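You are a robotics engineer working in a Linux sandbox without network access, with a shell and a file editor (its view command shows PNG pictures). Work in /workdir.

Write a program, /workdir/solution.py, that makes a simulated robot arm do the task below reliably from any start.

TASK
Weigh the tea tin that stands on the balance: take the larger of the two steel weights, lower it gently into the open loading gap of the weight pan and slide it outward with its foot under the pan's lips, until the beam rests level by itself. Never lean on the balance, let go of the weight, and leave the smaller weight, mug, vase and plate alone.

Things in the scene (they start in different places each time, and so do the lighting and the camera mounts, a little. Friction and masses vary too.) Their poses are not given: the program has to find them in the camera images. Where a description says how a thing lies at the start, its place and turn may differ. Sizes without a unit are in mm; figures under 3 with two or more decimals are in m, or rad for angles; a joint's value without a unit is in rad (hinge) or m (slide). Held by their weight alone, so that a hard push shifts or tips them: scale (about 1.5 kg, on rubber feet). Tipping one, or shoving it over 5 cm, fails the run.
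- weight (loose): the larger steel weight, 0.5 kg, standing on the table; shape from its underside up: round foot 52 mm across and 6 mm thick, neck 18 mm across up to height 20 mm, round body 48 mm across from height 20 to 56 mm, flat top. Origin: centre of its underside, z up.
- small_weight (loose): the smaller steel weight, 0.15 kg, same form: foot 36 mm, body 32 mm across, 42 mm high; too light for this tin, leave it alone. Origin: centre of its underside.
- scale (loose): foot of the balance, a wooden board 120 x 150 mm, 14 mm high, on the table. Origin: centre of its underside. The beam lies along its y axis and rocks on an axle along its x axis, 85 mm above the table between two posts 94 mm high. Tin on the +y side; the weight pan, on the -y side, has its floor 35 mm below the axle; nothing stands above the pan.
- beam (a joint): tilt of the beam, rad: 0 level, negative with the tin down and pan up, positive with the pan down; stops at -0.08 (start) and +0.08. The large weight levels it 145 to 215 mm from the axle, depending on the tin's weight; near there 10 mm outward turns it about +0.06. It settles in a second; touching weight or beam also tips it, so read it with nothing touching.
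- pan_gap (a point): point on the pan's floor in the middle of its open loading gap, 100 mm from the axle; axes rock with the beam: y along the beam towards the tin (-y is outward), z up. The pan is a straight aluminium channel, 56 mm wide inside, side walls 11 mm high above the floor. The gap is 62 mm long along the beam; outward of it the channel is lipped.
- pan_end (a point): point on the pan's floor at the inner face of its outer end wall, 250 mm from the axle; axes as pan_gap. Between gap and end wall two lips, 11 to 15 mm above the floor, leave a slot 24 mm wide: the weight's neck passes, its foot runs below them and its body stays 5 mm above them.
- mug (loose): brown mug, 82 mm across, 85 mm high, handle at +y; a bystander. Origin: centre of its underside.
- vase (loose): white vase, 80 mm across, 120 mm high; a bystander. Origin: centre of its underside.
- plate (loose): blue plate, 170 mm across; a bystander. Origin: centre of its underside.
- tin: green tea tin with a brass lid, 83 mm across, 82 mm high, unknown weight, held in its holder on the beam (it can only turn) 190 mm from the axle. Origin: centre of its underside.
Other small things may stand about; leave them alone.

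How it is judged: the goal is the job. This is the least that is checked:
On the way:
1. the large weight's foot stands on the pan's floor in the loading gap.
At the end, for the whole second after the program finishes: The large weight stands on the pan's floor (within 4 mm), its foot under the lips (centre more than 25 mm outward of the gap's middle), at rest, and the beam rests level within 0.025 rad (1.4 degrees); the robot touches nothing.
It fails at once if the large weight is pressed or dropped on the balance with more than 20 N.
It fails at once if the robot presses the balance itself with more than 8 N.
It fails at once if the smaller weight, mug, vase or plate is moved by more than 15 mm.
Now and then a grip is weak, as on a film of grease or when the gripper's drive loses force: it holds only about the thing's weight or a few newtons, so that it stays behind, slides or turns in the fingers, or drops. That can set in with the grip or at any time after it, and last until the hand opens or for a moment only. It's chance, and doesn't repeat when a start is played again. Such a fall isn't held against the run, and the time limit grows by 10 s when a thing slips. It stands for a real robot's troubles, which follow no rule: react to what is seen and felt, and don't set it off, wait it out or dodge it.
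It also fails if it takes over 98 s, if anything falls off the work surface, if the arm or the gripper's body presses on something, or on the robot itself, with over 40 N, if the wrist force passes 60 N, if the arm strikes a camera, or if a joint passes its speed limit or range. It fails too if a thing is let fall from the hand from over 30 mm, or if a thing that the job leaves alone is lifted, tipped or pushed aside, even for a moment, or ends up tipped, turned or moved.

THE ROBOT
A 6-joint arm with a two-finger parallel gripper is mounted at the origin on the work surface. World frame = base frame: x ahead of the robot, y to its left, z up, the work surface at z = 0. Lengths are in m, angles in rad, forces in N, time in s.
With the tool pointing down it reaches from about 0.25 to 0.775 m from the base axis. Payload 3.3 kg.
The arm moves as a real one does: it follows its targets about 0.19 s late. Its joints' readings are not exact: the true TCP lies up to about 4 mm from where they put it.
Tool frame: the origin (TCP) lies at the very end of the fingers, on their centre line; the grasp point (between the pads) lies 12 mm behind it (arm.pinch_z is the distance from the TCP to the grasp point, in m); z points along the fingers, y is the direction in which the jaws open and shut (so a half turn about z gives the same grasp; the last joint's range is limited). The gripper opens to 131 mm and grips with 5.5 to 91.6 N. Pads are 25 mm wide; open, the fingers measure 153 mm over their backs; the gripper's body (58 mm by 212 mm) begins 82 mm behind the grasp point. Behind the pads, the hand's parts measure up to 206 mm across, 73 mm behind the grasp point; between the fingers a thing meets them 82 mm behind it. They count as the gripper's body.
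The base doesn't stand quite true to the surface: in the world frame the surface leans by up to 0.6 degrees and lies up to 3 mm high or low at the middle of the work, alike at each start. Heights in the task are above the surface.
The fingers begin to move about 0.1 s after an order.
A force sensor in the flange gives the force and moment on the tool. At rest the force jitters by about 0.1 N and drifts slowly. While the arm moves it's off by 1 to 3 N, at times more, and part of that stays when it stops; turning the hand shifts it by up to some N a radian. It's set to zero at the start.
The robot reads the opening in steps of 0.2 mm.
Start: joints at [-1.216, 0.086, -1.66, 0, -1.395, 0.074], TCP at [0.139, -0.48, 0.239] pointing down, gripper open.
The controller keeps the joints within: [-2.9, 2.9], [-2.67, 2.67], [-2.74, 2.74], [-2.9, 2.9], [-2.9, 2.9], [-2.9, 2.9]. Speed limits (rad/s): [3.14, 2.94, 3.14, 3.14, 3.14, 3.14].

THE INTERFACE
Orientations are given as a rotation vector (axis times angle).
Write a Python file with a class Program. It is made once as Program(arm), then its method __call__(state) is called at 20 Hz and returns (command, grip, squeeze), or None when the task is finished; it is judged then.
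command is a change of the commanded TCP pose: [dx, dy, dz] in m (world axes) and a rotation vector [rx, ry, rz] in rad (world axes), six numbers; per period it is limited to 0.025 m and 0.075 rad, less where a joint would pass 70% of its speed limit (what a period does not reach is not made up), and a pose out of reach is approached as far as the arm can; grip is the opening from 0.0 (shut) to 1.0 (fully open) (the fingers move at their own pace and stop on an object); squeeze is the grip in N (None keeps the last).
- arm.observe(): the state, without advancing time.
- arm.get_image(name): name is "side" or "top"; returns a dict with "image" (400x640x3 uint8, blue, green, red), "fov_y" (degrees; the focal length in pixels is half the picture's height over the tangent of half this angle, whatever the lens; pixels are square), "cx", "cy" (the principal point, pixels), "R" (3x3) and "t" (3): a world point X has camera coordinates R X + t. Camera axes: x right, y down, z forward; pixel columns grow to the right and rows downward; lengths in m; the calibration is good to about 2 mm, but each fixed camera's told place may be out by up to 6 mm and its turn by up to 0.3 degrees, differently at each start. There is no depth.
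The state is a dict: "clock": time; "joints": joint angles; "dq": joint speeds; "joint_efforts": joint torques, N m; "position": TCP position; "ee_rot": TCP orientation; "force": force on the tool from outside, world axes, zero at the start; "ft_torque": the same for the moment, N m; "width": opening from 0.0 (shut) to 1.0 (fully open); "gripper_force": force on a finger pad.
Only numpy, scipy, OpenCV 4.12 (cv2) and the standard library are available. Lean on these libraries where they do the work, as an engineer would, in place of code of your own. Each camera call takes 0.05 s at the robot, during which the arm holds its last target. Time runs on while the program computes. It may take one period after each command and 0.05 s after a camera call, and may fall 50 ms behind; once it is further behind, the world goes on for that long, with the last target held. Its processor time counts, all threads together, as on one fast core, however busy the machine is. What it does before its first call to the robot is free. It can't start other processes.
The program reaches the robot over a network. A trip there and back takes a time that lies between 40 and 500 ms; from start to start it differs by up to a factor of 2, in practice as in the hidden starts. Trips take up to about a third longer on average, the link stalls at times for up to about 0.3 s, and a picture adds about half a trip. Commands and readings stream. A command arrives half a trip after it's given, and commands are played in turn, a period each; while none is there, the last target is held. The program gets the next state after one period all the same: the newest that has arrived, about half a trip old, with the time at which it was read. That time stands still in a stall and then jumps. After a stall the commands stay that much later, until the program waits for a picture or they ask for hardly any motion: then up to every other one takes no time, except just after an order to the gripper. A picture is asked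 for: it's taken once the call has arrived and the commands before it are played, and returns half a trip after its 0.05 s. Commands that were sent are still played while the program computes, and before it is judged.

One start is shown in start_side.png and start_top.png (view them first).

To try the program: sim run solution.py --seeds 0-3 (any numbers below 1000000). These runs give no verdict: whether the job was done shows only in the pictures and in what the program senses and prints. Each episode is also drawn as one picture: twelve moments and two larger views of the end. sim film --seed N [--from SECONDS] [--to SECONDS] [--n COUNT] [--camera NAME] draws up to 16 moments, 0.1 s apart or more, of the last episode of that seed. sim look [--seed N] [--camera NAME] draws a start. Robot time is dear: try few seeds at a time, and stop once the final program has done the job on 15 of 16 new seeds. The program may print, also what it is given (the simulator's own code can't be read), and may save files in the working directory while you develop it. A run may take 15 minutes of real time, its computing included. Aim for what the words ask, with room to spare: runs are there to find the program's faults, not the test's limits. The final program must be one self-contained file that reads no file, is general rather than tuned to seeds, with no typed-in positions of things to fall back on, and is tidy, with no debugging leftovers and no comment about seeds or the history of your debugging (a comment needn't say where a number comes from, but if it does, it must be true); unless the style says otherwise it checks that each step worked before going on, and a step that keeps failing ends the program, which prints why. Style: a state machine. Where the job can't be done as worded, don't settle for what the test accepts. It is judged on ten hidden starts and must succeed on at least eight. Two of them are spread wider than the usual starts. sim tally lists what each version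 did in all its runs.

```bash
cd /workdir; ls -la; sim --help; nproc; python3 -c "import cv2,scipy,numpy;print(cv2.__version__,scipy.__version__,numpy.__version__)"
```

View /workdir/start_side.png

View /workdir/start_top.png

```text
total 652
drwxr-xr-x  3 agent agent   4096 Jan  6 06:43 .
drwxr-xr-x 23 root  root    4096 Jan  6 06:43 ..
drwxr-xr-x  2 agent agent   4096 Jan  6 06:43 pics
-rw-r--r--  1 agent agent 336594 Jan  1  1970 start_side.png
-rw-r--r--  1 agent agent 315073 Jan  1  1970 start_top.png
usage: sim [-h] {run,look,film,tally} ...

positional arguments:
  {run,look,film,tally}

options:
  -h, --help            show this help message and exit
4
4.12.0 1.16.1 2.3.5
```

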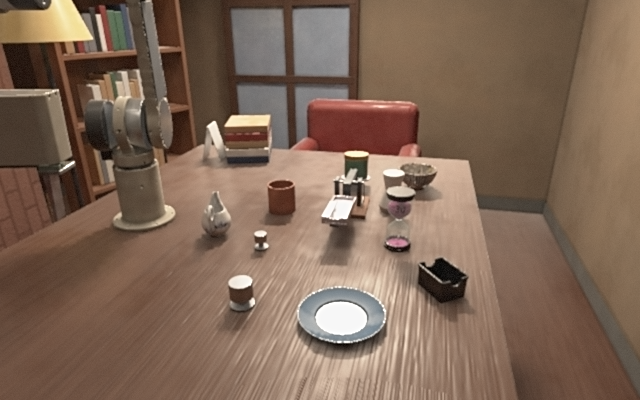

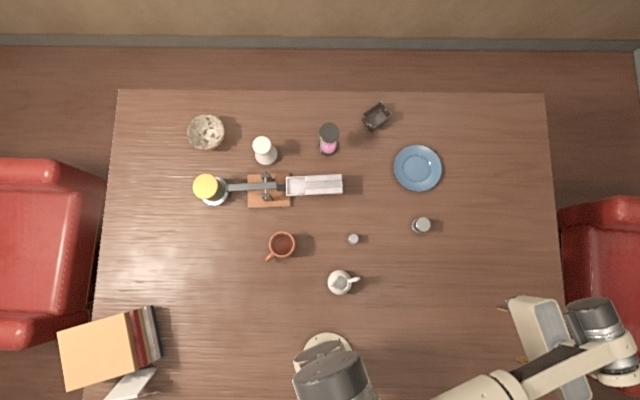

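```bash
cd /workdir; for c in run look film tally; do sim $c --help; done; ls pics; sim look --seed 1; sim look --seed 2 --camera top; ls pics
```

```text
usage: sim run [-h] [--seeds SEEDS] [--film] program

positional arguments:
  program

options:
  -h, --help     show this help message and exit
  --seeds SEEDS
  --film
usage: sim look [-h] [--seed SEED] [--camera CAMERA]

options:
  -h, --help       show this help message and exit
  --seed SEED
  --camera CAMERA
usage: sim film [-h] [--seed SEED] [--from START] [--to STOP] [--n N]
                [--camera CAMERA]

options:
  -h, --help       show this help message and exit
  --seed SEED
  --from START
  --to STOP
  --n N
  --camera CAMERA
usage: sim tally [-h] [program]

positional arguments:
  program

options:
  -h, --help  show this help message and exit
picture: /workdir/pics/look_1.png
picture: /workdir/pics/look_2.png
look_1.png
look_2.png
```

View /workdir/pics/look_1.png

View /workdir/pics/look_2.png

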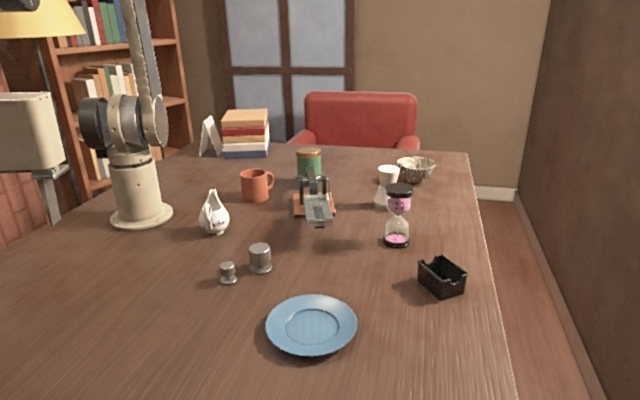

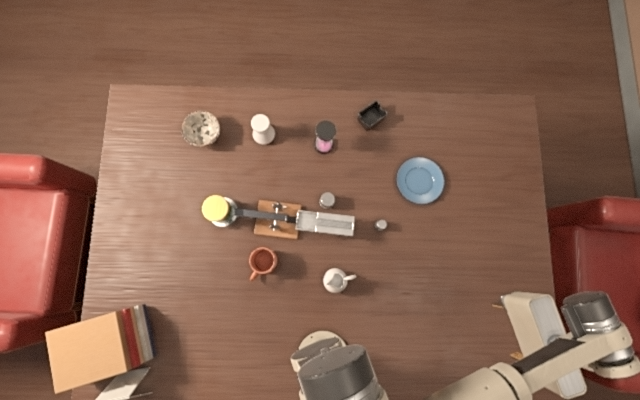

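```bash
cd /workdir; mkdir -p data; cat > cap.py <<'E'
import numpy as np, pickle, os, time
class Program:
    def __init__(s, arm):
        s.arm=arm; s.n=0
    def __call__(s, st):
        d={'st':st}
        for n in ('top','side'):
            d[n]=[]
            for k in range(2):
                d[n].append(s.arm.get_image(n)); print(n, s.arm.observe()['clock'])
        k=len(os.listdir('/workdir/data'))
        fn='/workdir/data/c_%d.pkl'%(time.time()*1000%1e9)
        pickle.dump(d,open(fn,'wb'))
        print(fn, st, s.arm.pinch_z, [a for a in dir(s.arm) if a[0]!='_'])
        for n in ('top','side'):
            i=d[n][0]; print(n,{k:v for k,v in i.items() if k!='image'}, -np.array(i['R']).T@i['t'])
        return None
E
time sim run cap.py --seeds 0-3; ls data pics
```

```text
seed 0: ran (2.58 s)
  peaks (forces smoothed over 0.04 s; joint_speed as a share of its limit): {'wrist_N': 0.04, 'joint_speed': 0.0}
  printed:
    top 0.2333
    top 0.5833
    side 0.8667
    side 1.1833
    /workdir/data/c_217881185.pkl {'clock': 0.0, 'joints': array([-1.21600533e+00,  8.64954112e-02, -1.66077549e+00,  1.17734659e-04,
           -1.39519873e+00,  7.39778050e-02]), 'dq': array([ 2.79118828e-04, -2.25198151e-04, -3.19482392e-04, -6.39270032e-04,
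           -1.23895062e-03,  1.97811677e-05]), 'joint_efforts': array([-1.03412264e-01, -2.24641758e+01,  1.90792388e+01, -1.01939495e+00,
           -1.48108126e-02,  1.33812521e-02]), 'position': array([ 0.13852211, -0.48018755,  0.2380803 ]), 'ee_rot': array([-2.50998557e+00,  1.88838160e+00,  1.06041013e-03]), 'force': array([0., 0., 0.]), 'ft_torque': array([-6.93017145e-05, -9.75097264e-04,  5.89846476e-04]), 'gripper_force': 0.0, 'width': 0.9998856533008081} 0.0115 ['PlanningError', 'get_image', 'observe', 'pinch_z']
    top {'fov_y': 59.37330669905752, 'cx': 315.75771405230506, 'cy': 199.9274841483353, 'R': array([[-0.00732582, -0.99996627,  0.00371246],
           [-0.98394838,  0.00654639, -0.17833321],
           [ 0.1783029 , -0.00495931, -0.98396315]]), 't': array([0.0347172 , 0.52153743, 1.12823015])} [0.31225354 0.03689708 1.20301545]
    side {'fov_y': 49.85575981154799, 'cx': 316.08616834802234, 'cy': 199.97709573057213, 'R': array([[ 0.96615887,  0.25739166,  0.01692843],
           [ 0.11748095, -0.3806577 , -0.91722295],
           [-0.2296416 ,  0.88817186, -0.39801443]]), 't': array([-0.51015331,  0.02631533,  1.26022116])} [ 0.7791968  -0.97796663  0.53435932]
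seed 1: ran (2.2 s)
  peaks (forces smoothed over 0.04 s; joint_speed as a share of its limit): {'wrist_N': 0.04, 'joint_speed': 0.0}
  printed:
    top 0.175
    top 0.3833
    side 0.6167
    side 0.825
    /workdir/data/c_217879869.pkl {'clock': 0.0, 'joints': array([-1.21599506e+00,  8.65048245e-02, -1.66078982e+00,  1.07510539e-04,
           -1.39519583e+00,  7.40049736e-02]), 'dq': array([-1.31523729e-04,  6.42762124e-05, -2.31899414e-04, -4.16840625e-04,
           -9.62605655e-05,  5.37917772e-04]), 'joint_efforts': array([-9.61661214e-02, -2.25079932e+01,  1.90957770e+01, -1.01443259e+00,
            2.21139164e-02,  3.11323192e-02]), 'position': array([ 0.13852186, -0.48018222,  0.23806946]), 'ee_rot': array([-2.50996907e+00,  1.88839889e+00,  1.09650276e-03]), 'force': array([0., 0., 0.]), 'ft_torque': array([0.01130193, 0.00753419, 0.00425869]), 'gripper_force': 0.0, 'width': 0.9998856533008081} 0.0115 ['PlanningError', 'get_image', 'observe', 'pinch_z']
    top {'fov_y': 59.37330669905752, 'cx': 315.75771405230506, 'cy': 199.9274841483353, 'R': array([[-0.01984249, -0.99979996, -0.00251483],
           [-0.98222084,  0.01996313, -0.18666467],
           [ 0.18667753, -0.00123377, -0.98242047]]), 't': array([0.05642546, 0.516861  , 1.14746759])} [0.29458484 0.04751172 1.22391724]
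    side {'fov_y': 49.85575981154799, 'cx': 316.08616834802234, 'cy': 199.97709573057213, 'R': array([[ 0.96972675,  0.24348511, -0.01857482],
           [ 0.08386429, -0.40351288, -0.91112246],
           [-0.22933993,  0.88198206, -0.41171694]]), 't': array([-0.51026227,  0.04584433,  1.25438932])} [ 0.77865183 -0.96360883  0.5487451 ]
seed 2: ran (2.23 s)
  peaks (forces smoothed over 0.04 s; joint_speed as a share of its limit): {'wrist_N': 0.04, 'joint_speed': 0.0}
  printed:
    top 0.1667
    top 0.4083
    side 0.6417
    side 0.8667
    /workdir/data/c_217880725.pkl {'clock': 0.0, 'joints': array([-1.21598123e+00,  8.65051760e-02, -1.66078321e+00,  1.16776817e-04,
           -1.39520700e+00,  7.40132141e-02]), 'dq': array([-0.00020558, -0.00030648,  0.00065281, -0.00017787, -0.000384  ,
           -0.00041686]), 'joint_efforts': array([-1.03292224e-01, -2.25374477e+01,  1.90779330e+01, -1.02006109e+00,
           -1.17787970e-02, -2.40546195e-02]), 'position': array([ 0.13853108, -0.48017813,  0.2380719 ]), 'ee_rot': array([-2.50996456e+00,  1.88838770e+00,  1.09526716e-03]), 'force': array([0., 0., 0.]), 'ft_torque': array([-0.0001735 ,  0.00164192,  0.00123816]), 'gripper_force': 0.0, 'width': 0.9998856533008081} 0.0115 ['PlanningError', 'get_image', 'observe', 'pinch_z']
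    top {'fov_y': 59.37330669905752, 'cx': 315.75771405230506, 'cy': 199.9274841483353, 'R': array([[ 0.01418262, -0.99945997,  0.02964142],
           [-0.98316552, -0.01933988, -0.18169073],
           [ 0.18216587, -0.02656557, -0.98290888]]), 't': array([0.02366578, 0.52541794, 1.15424636])} [0.30597286 0.06447773 1.22928107]
    side {'fov_y': 49.85575981154799, 'cx': 316.08616834802234, 'cy': 199.97709573057213, 'R': array([[ 0.96705413,  0.25374698,  0.02046432],
           [ 0.12859711, -0.41755201, -0.89950714],
           [-0.21970231,  0.87250375, -0.43642652]]), 't': array([-0.51740162,  0.01280812,  1.25646583])} [ 0.77475673 -0.95963398  0.57046428]
seed 3: ran (2.31 s)
  peaks (forces smoothed over 0.04 s; joint_speed as a share of its limit): {'wrist_N': 0.04, 'joint_speed': 0.0}
  printed:
    top 0.1833
    top 0.425
    side 0.6667
    side 0.9417
    /workdir/data/c_217881560.pkl {'clock': 0.0, 'joints': array([-1.21599120e+00,  8.65033279e-02, -1.66079347e+00,  1.15609537e-04,
           -1.39518200e+00,  7.39995614e-02]), 'dq': array([-3.03369141e-04,  2.56295247e-04,  3.40173699e-04, -5.96670188e-05,
           -8.61120290e-04, -2.77409377e-04]), 'joint_efforts': array([-1.31259385e-01, -2.25869343e+01,  1.90704051e+01, -9.82572858e-01,
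            3.98933720e-03, -4.77662129e-03]), 'position': array([ 0.13852744, -0.48018375,  0.2380681 ]), 'ee_rot': array([-2.50997617e+00,  1.88838879e+00,  1.07431606e-03]), 'force': array([0., 0., 0.]), 'ft_torque': array([-0.00889738,  0.00139358,  0.0067827 ]), 'gripper_force': 0.0, 'width': 0.9998856533008081} 0.0115 ['PlanningError', 'get_image', 'observe', 'pinch_z']
    top {'fov_y': 59.37330669905752, 'cx': 315.75771405230506, 'cy': 199.9274841483353, 'R': array([[ 0.02323632, -0.99971905, -0.00467865],
           [-0.98807987, -0.02225291, -0.15232526],
           [ 0.15217835,  0.00816236, -0.98831934]]), 't': array([0.04601204, 0.50366333, 1.16702176])} [0.318995   0.04768144 1.2303261 ]
    side {'fov_y': 49.85575981154799, 'cx': 316.08616834802234, 'cy': 199.97709573057213, 'R': array([[ 0.96640776,  0.25655953,  0.01527231],
           [ 0.11686861, -0.38574244, -0.91517457],
           [-0.22890558,  0.88621666, -0.40276825]]), 't': array([-0.496633  ,  0.0327658 ,  1.23464862])} [ 0.75873864 -0.9541111   0.53484842]
4 run
data:
c_217879869.pkl
c_217880725.pkl
c_217881185.pkl
c_217881560.pkl

pics:
look_1.png
look_2.png

real	0m5.821s
user	0m0.030s
sys	0m0.004s
```

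```bash
cd /workdir; mv data/c_217881185.pkl data/s0.pkl; mv data/c_217879869.pkl data/s1.pkl; mv data/c_217880725.pkl data/s2.pkl; mv data/c_217881560.pkl data/s3.pkl
cat > zoom.py <<'E'
import pickle,cv2,numpy as np
T=[];S=[]
for k in range(4):
    d=pickle.load(open(f'data/s{k}.pkl','rb'))
    T.append(cv2.resize(d['top'][0]['image'][140:290,180:450],None,fx=3.5,fy=3.5,interpolation=cv2.INTER_CUBIC))
    S.append(cv2.resize(d['side'][0]['image'][130:330,190:430],None,fx=3.5,fy=3.5,interpolation=cv2.INTER_CUBIC))
    print(np.std(d['top'][0]['image'].astype(float)-d['top'][1]['image']))
for n,L in(('t',T),('s',S)):
    cv2.imwrite(f'z{n}.png',np.vstack([np.hstack(L[:2]),np.hstack(L[2:])]))
E
python3 zoom.py
```

View /workdir/zt.png

View /workdir/zs.png

```text
2.104090864116749
2.088664352392982
2.340310323529924
2.103216458691787
```

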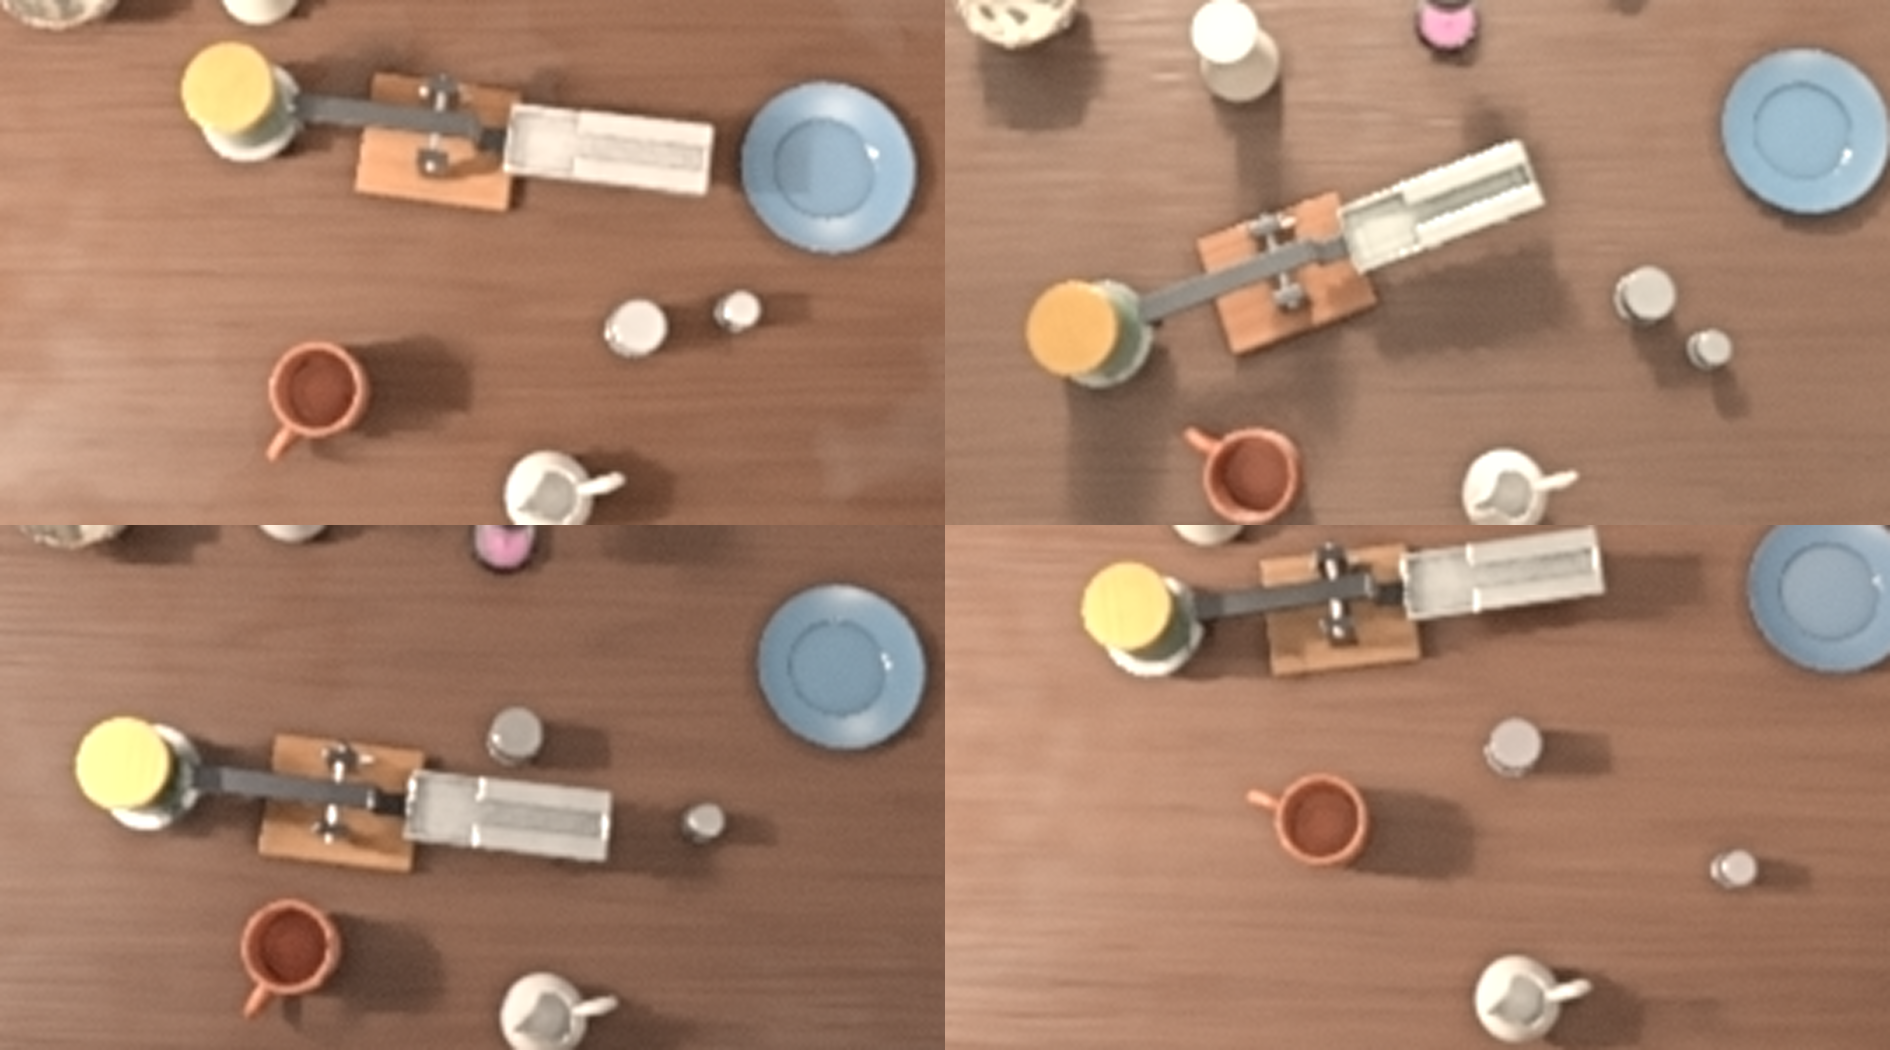

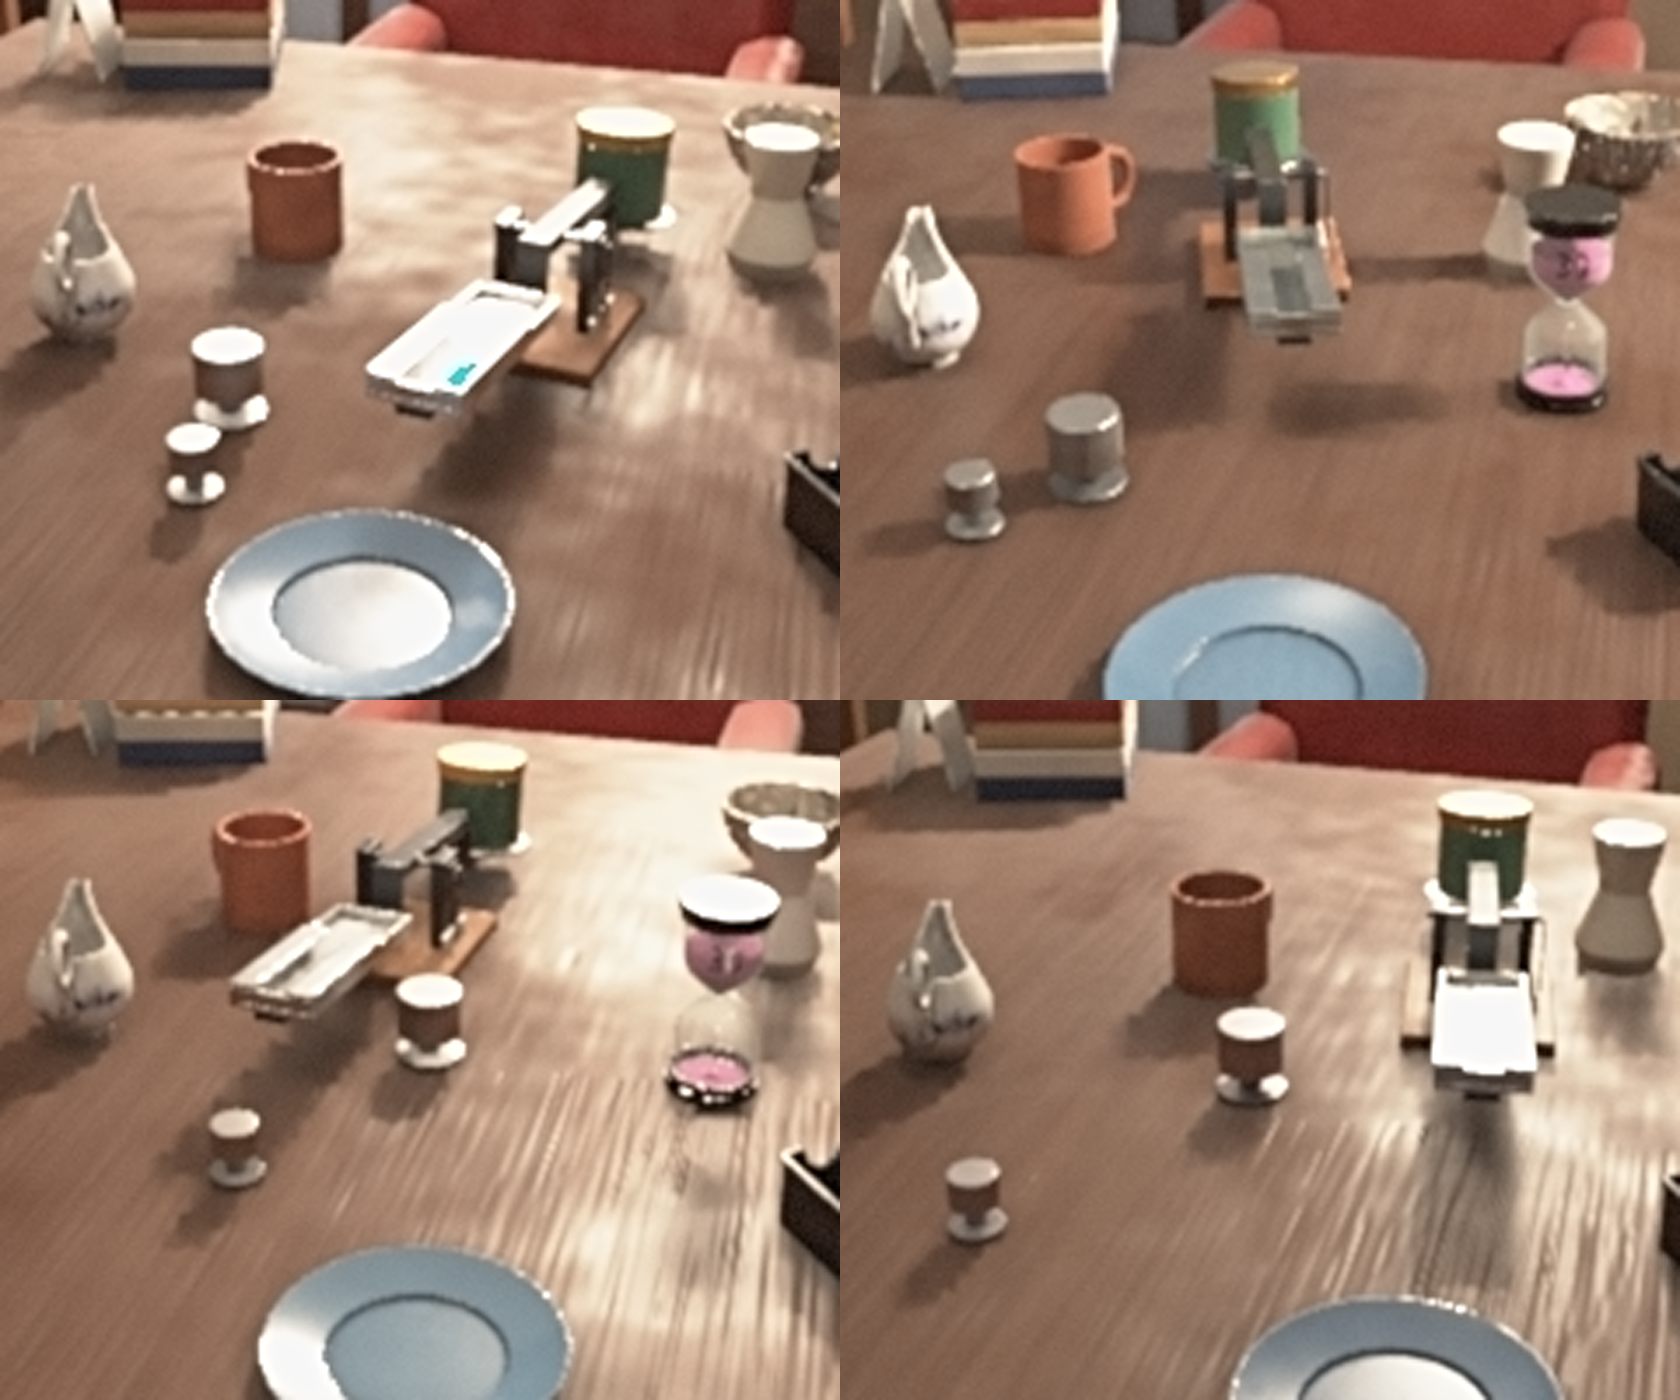

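```bash
cd /workdir; cat > cap.py <<'E'
import pickle, time
class Program:
    def __init__(s, arm): s.arm=arm
    def __call__(s, st):
        d={'st':st,'top':[s.arm.get_image('top')],'side':[s.arm.get_image('side')]}
        fn='/workdir/data/c_%d.pkl'%(time.time()*1e6%1e12)
        pickle.dump(d,open(fn,'wb')); print(fn)
E
sim run cap.py --seeds 4-23 > cap.log; python3 - <<'E'
import re,os,pickle,cv2,numpy as np
t=open('cap.log').read()
for s,f in re.findall(r'seed (\d+):.*?(/workdir/data/c_\d+.pkl)',t,re.S): os.rename(f,f'data/s{s}.pkl')
L=[pickle.load(open(f'data/s{k}.pkl','rb'))['top'][0]['image'][80:330,140:500] for k in range(4,24)]
cv2.imwrite('zt.png',np.vstack([np.hstack(L[i:i+5]) for i in range(0,20,5)]))
L=[pickle.load(open(f'data/s{k}.pkl','rb'))['side'][0]['image'][120:370,140:500] for k in range(4,24)]
cv2.imwrite('zs.png',np.vstack([np.hstack(L[i:i+5]) for i in range(0,20,5)]))
E
grep ran cap.log | tr '\n' ' '
```

View /workdir/zt.png

View /workdir/zs.png

```text
seed 4: ran (1.8 s) seed 5: ran (1.8 s) seed 6: ran (1.89 s) seed 7: ran (1.82 s) seed 8: ran (1.78 s) seed 9: ran (2.0 s) seed 10: ran (1.76 s) seed 11: ran (2.06 s) seed 12: ran (1.98 s) seed 13: ran (1.95 s) seed 14: ran (1.97 s) seed 15: ran (1.82 s) seed 16: ran (1.77 s) seed 17: ran (2.02 s) seed 18: ran (2.07 s) seed 19: ran (1.87 s) seed 20: ran (1.81 s) seed 21: ran (1.78 s) seed 22: ran (2.02 s) seed 23: ran (1.75 s)
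```

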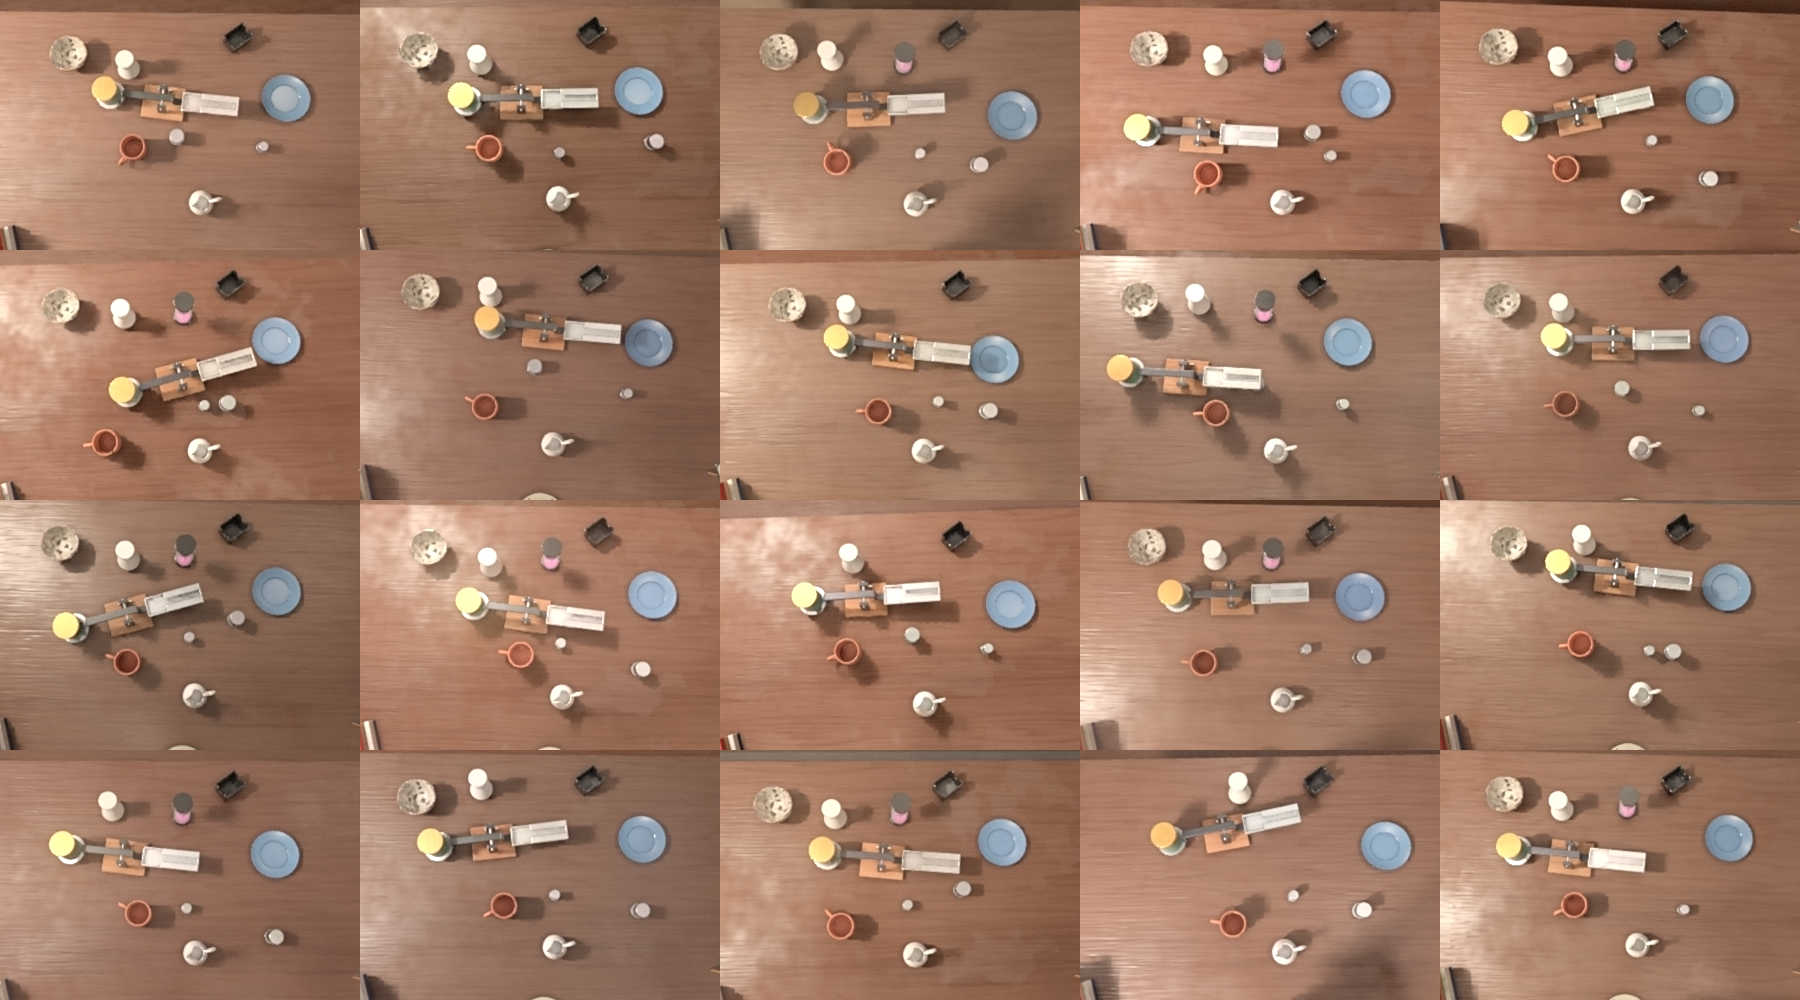

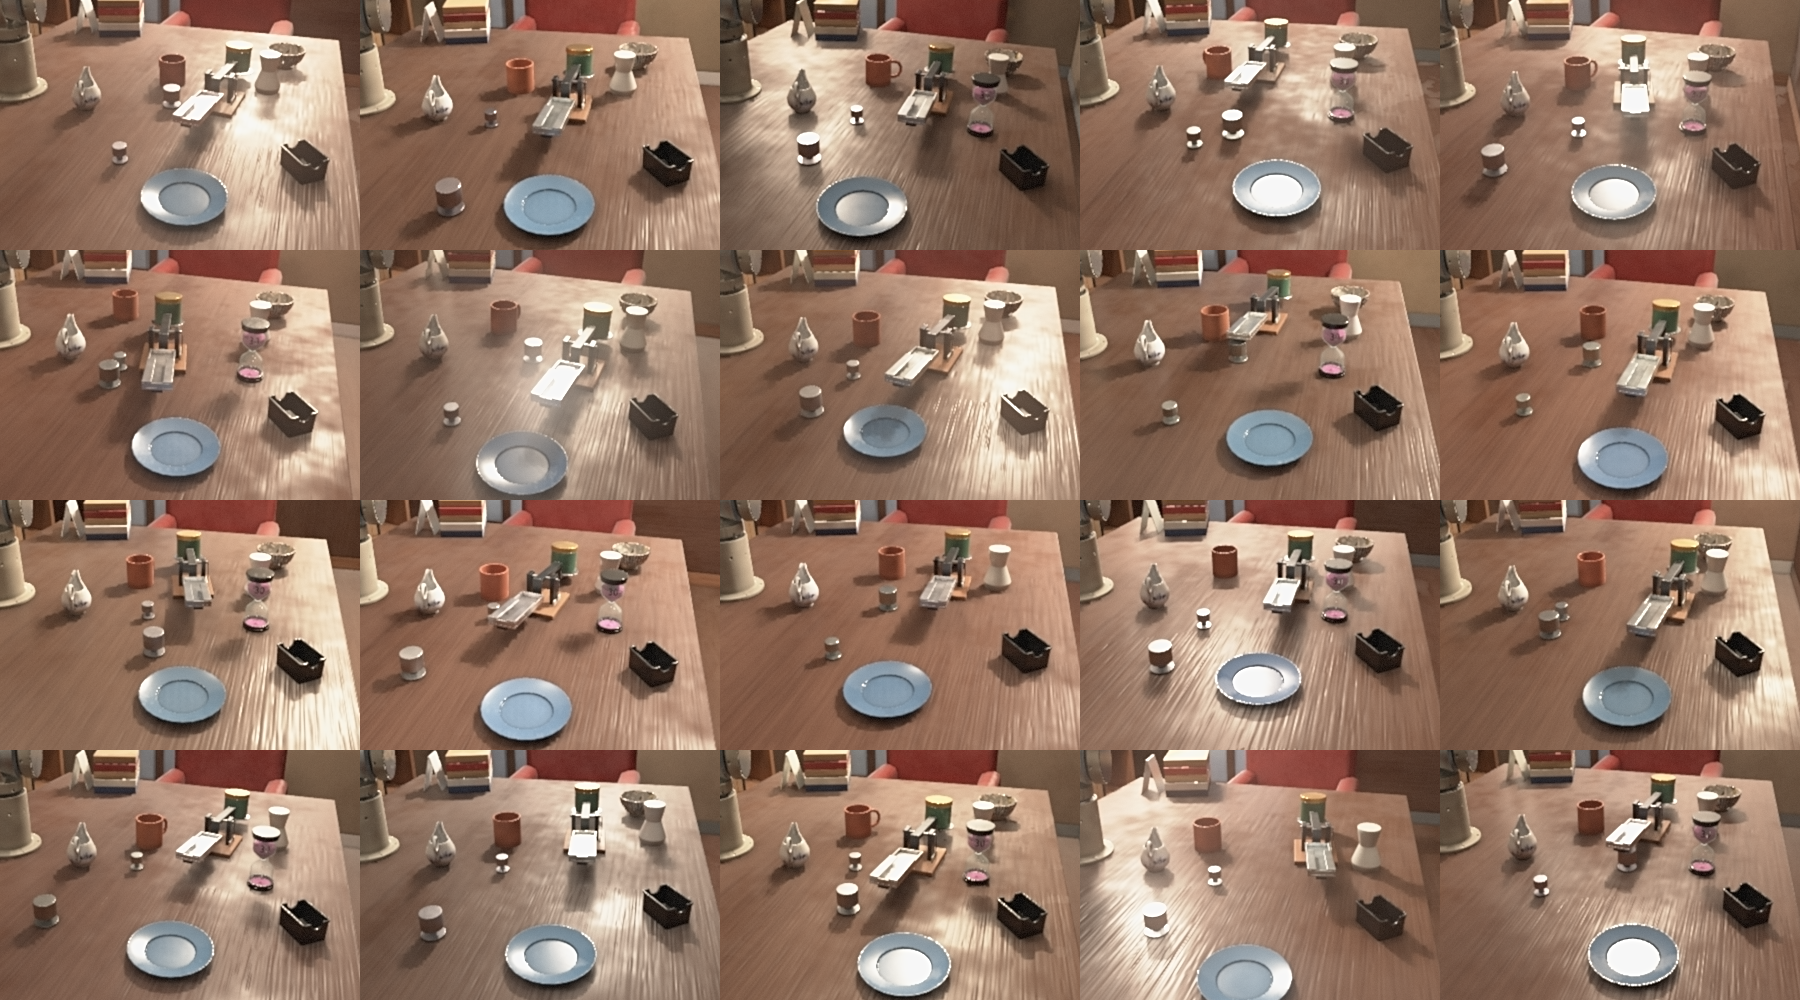

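```bash
cd /workdir; python3 - <<'E'
import pickle,cv2,numpy as np
R=[]
for k in (12,23):
    d=pickle.load(open(f'data/s{k}.pkl','rb'))
    a=d['top'][0]['image'][150:250,230:370]; b=d['side'][0]['image'][160:260,255:395]
    R.append(np.hstack([cv2.resize(x,None,fx=6.5,fy=6.5,interpolation=cv2.INTER_CUBIC) for x in (a,b)]))
cv2.imwrite('z.png',np.vstack(R))
d=pickle.load(open(f'data/s13.pkl','rb'))
cv2.imwrite('z2.png',np.hstack([cv2.resize(x,None,fx=5,fy=5,interpolation=cv2.INTER_CUBIC) for x in (d['top'][0]['image'][240:400,470:640],d['side'][0]['image'][70:230,0:170])]))
E
```

View /workdir/z.png

View /workdir/z2.png

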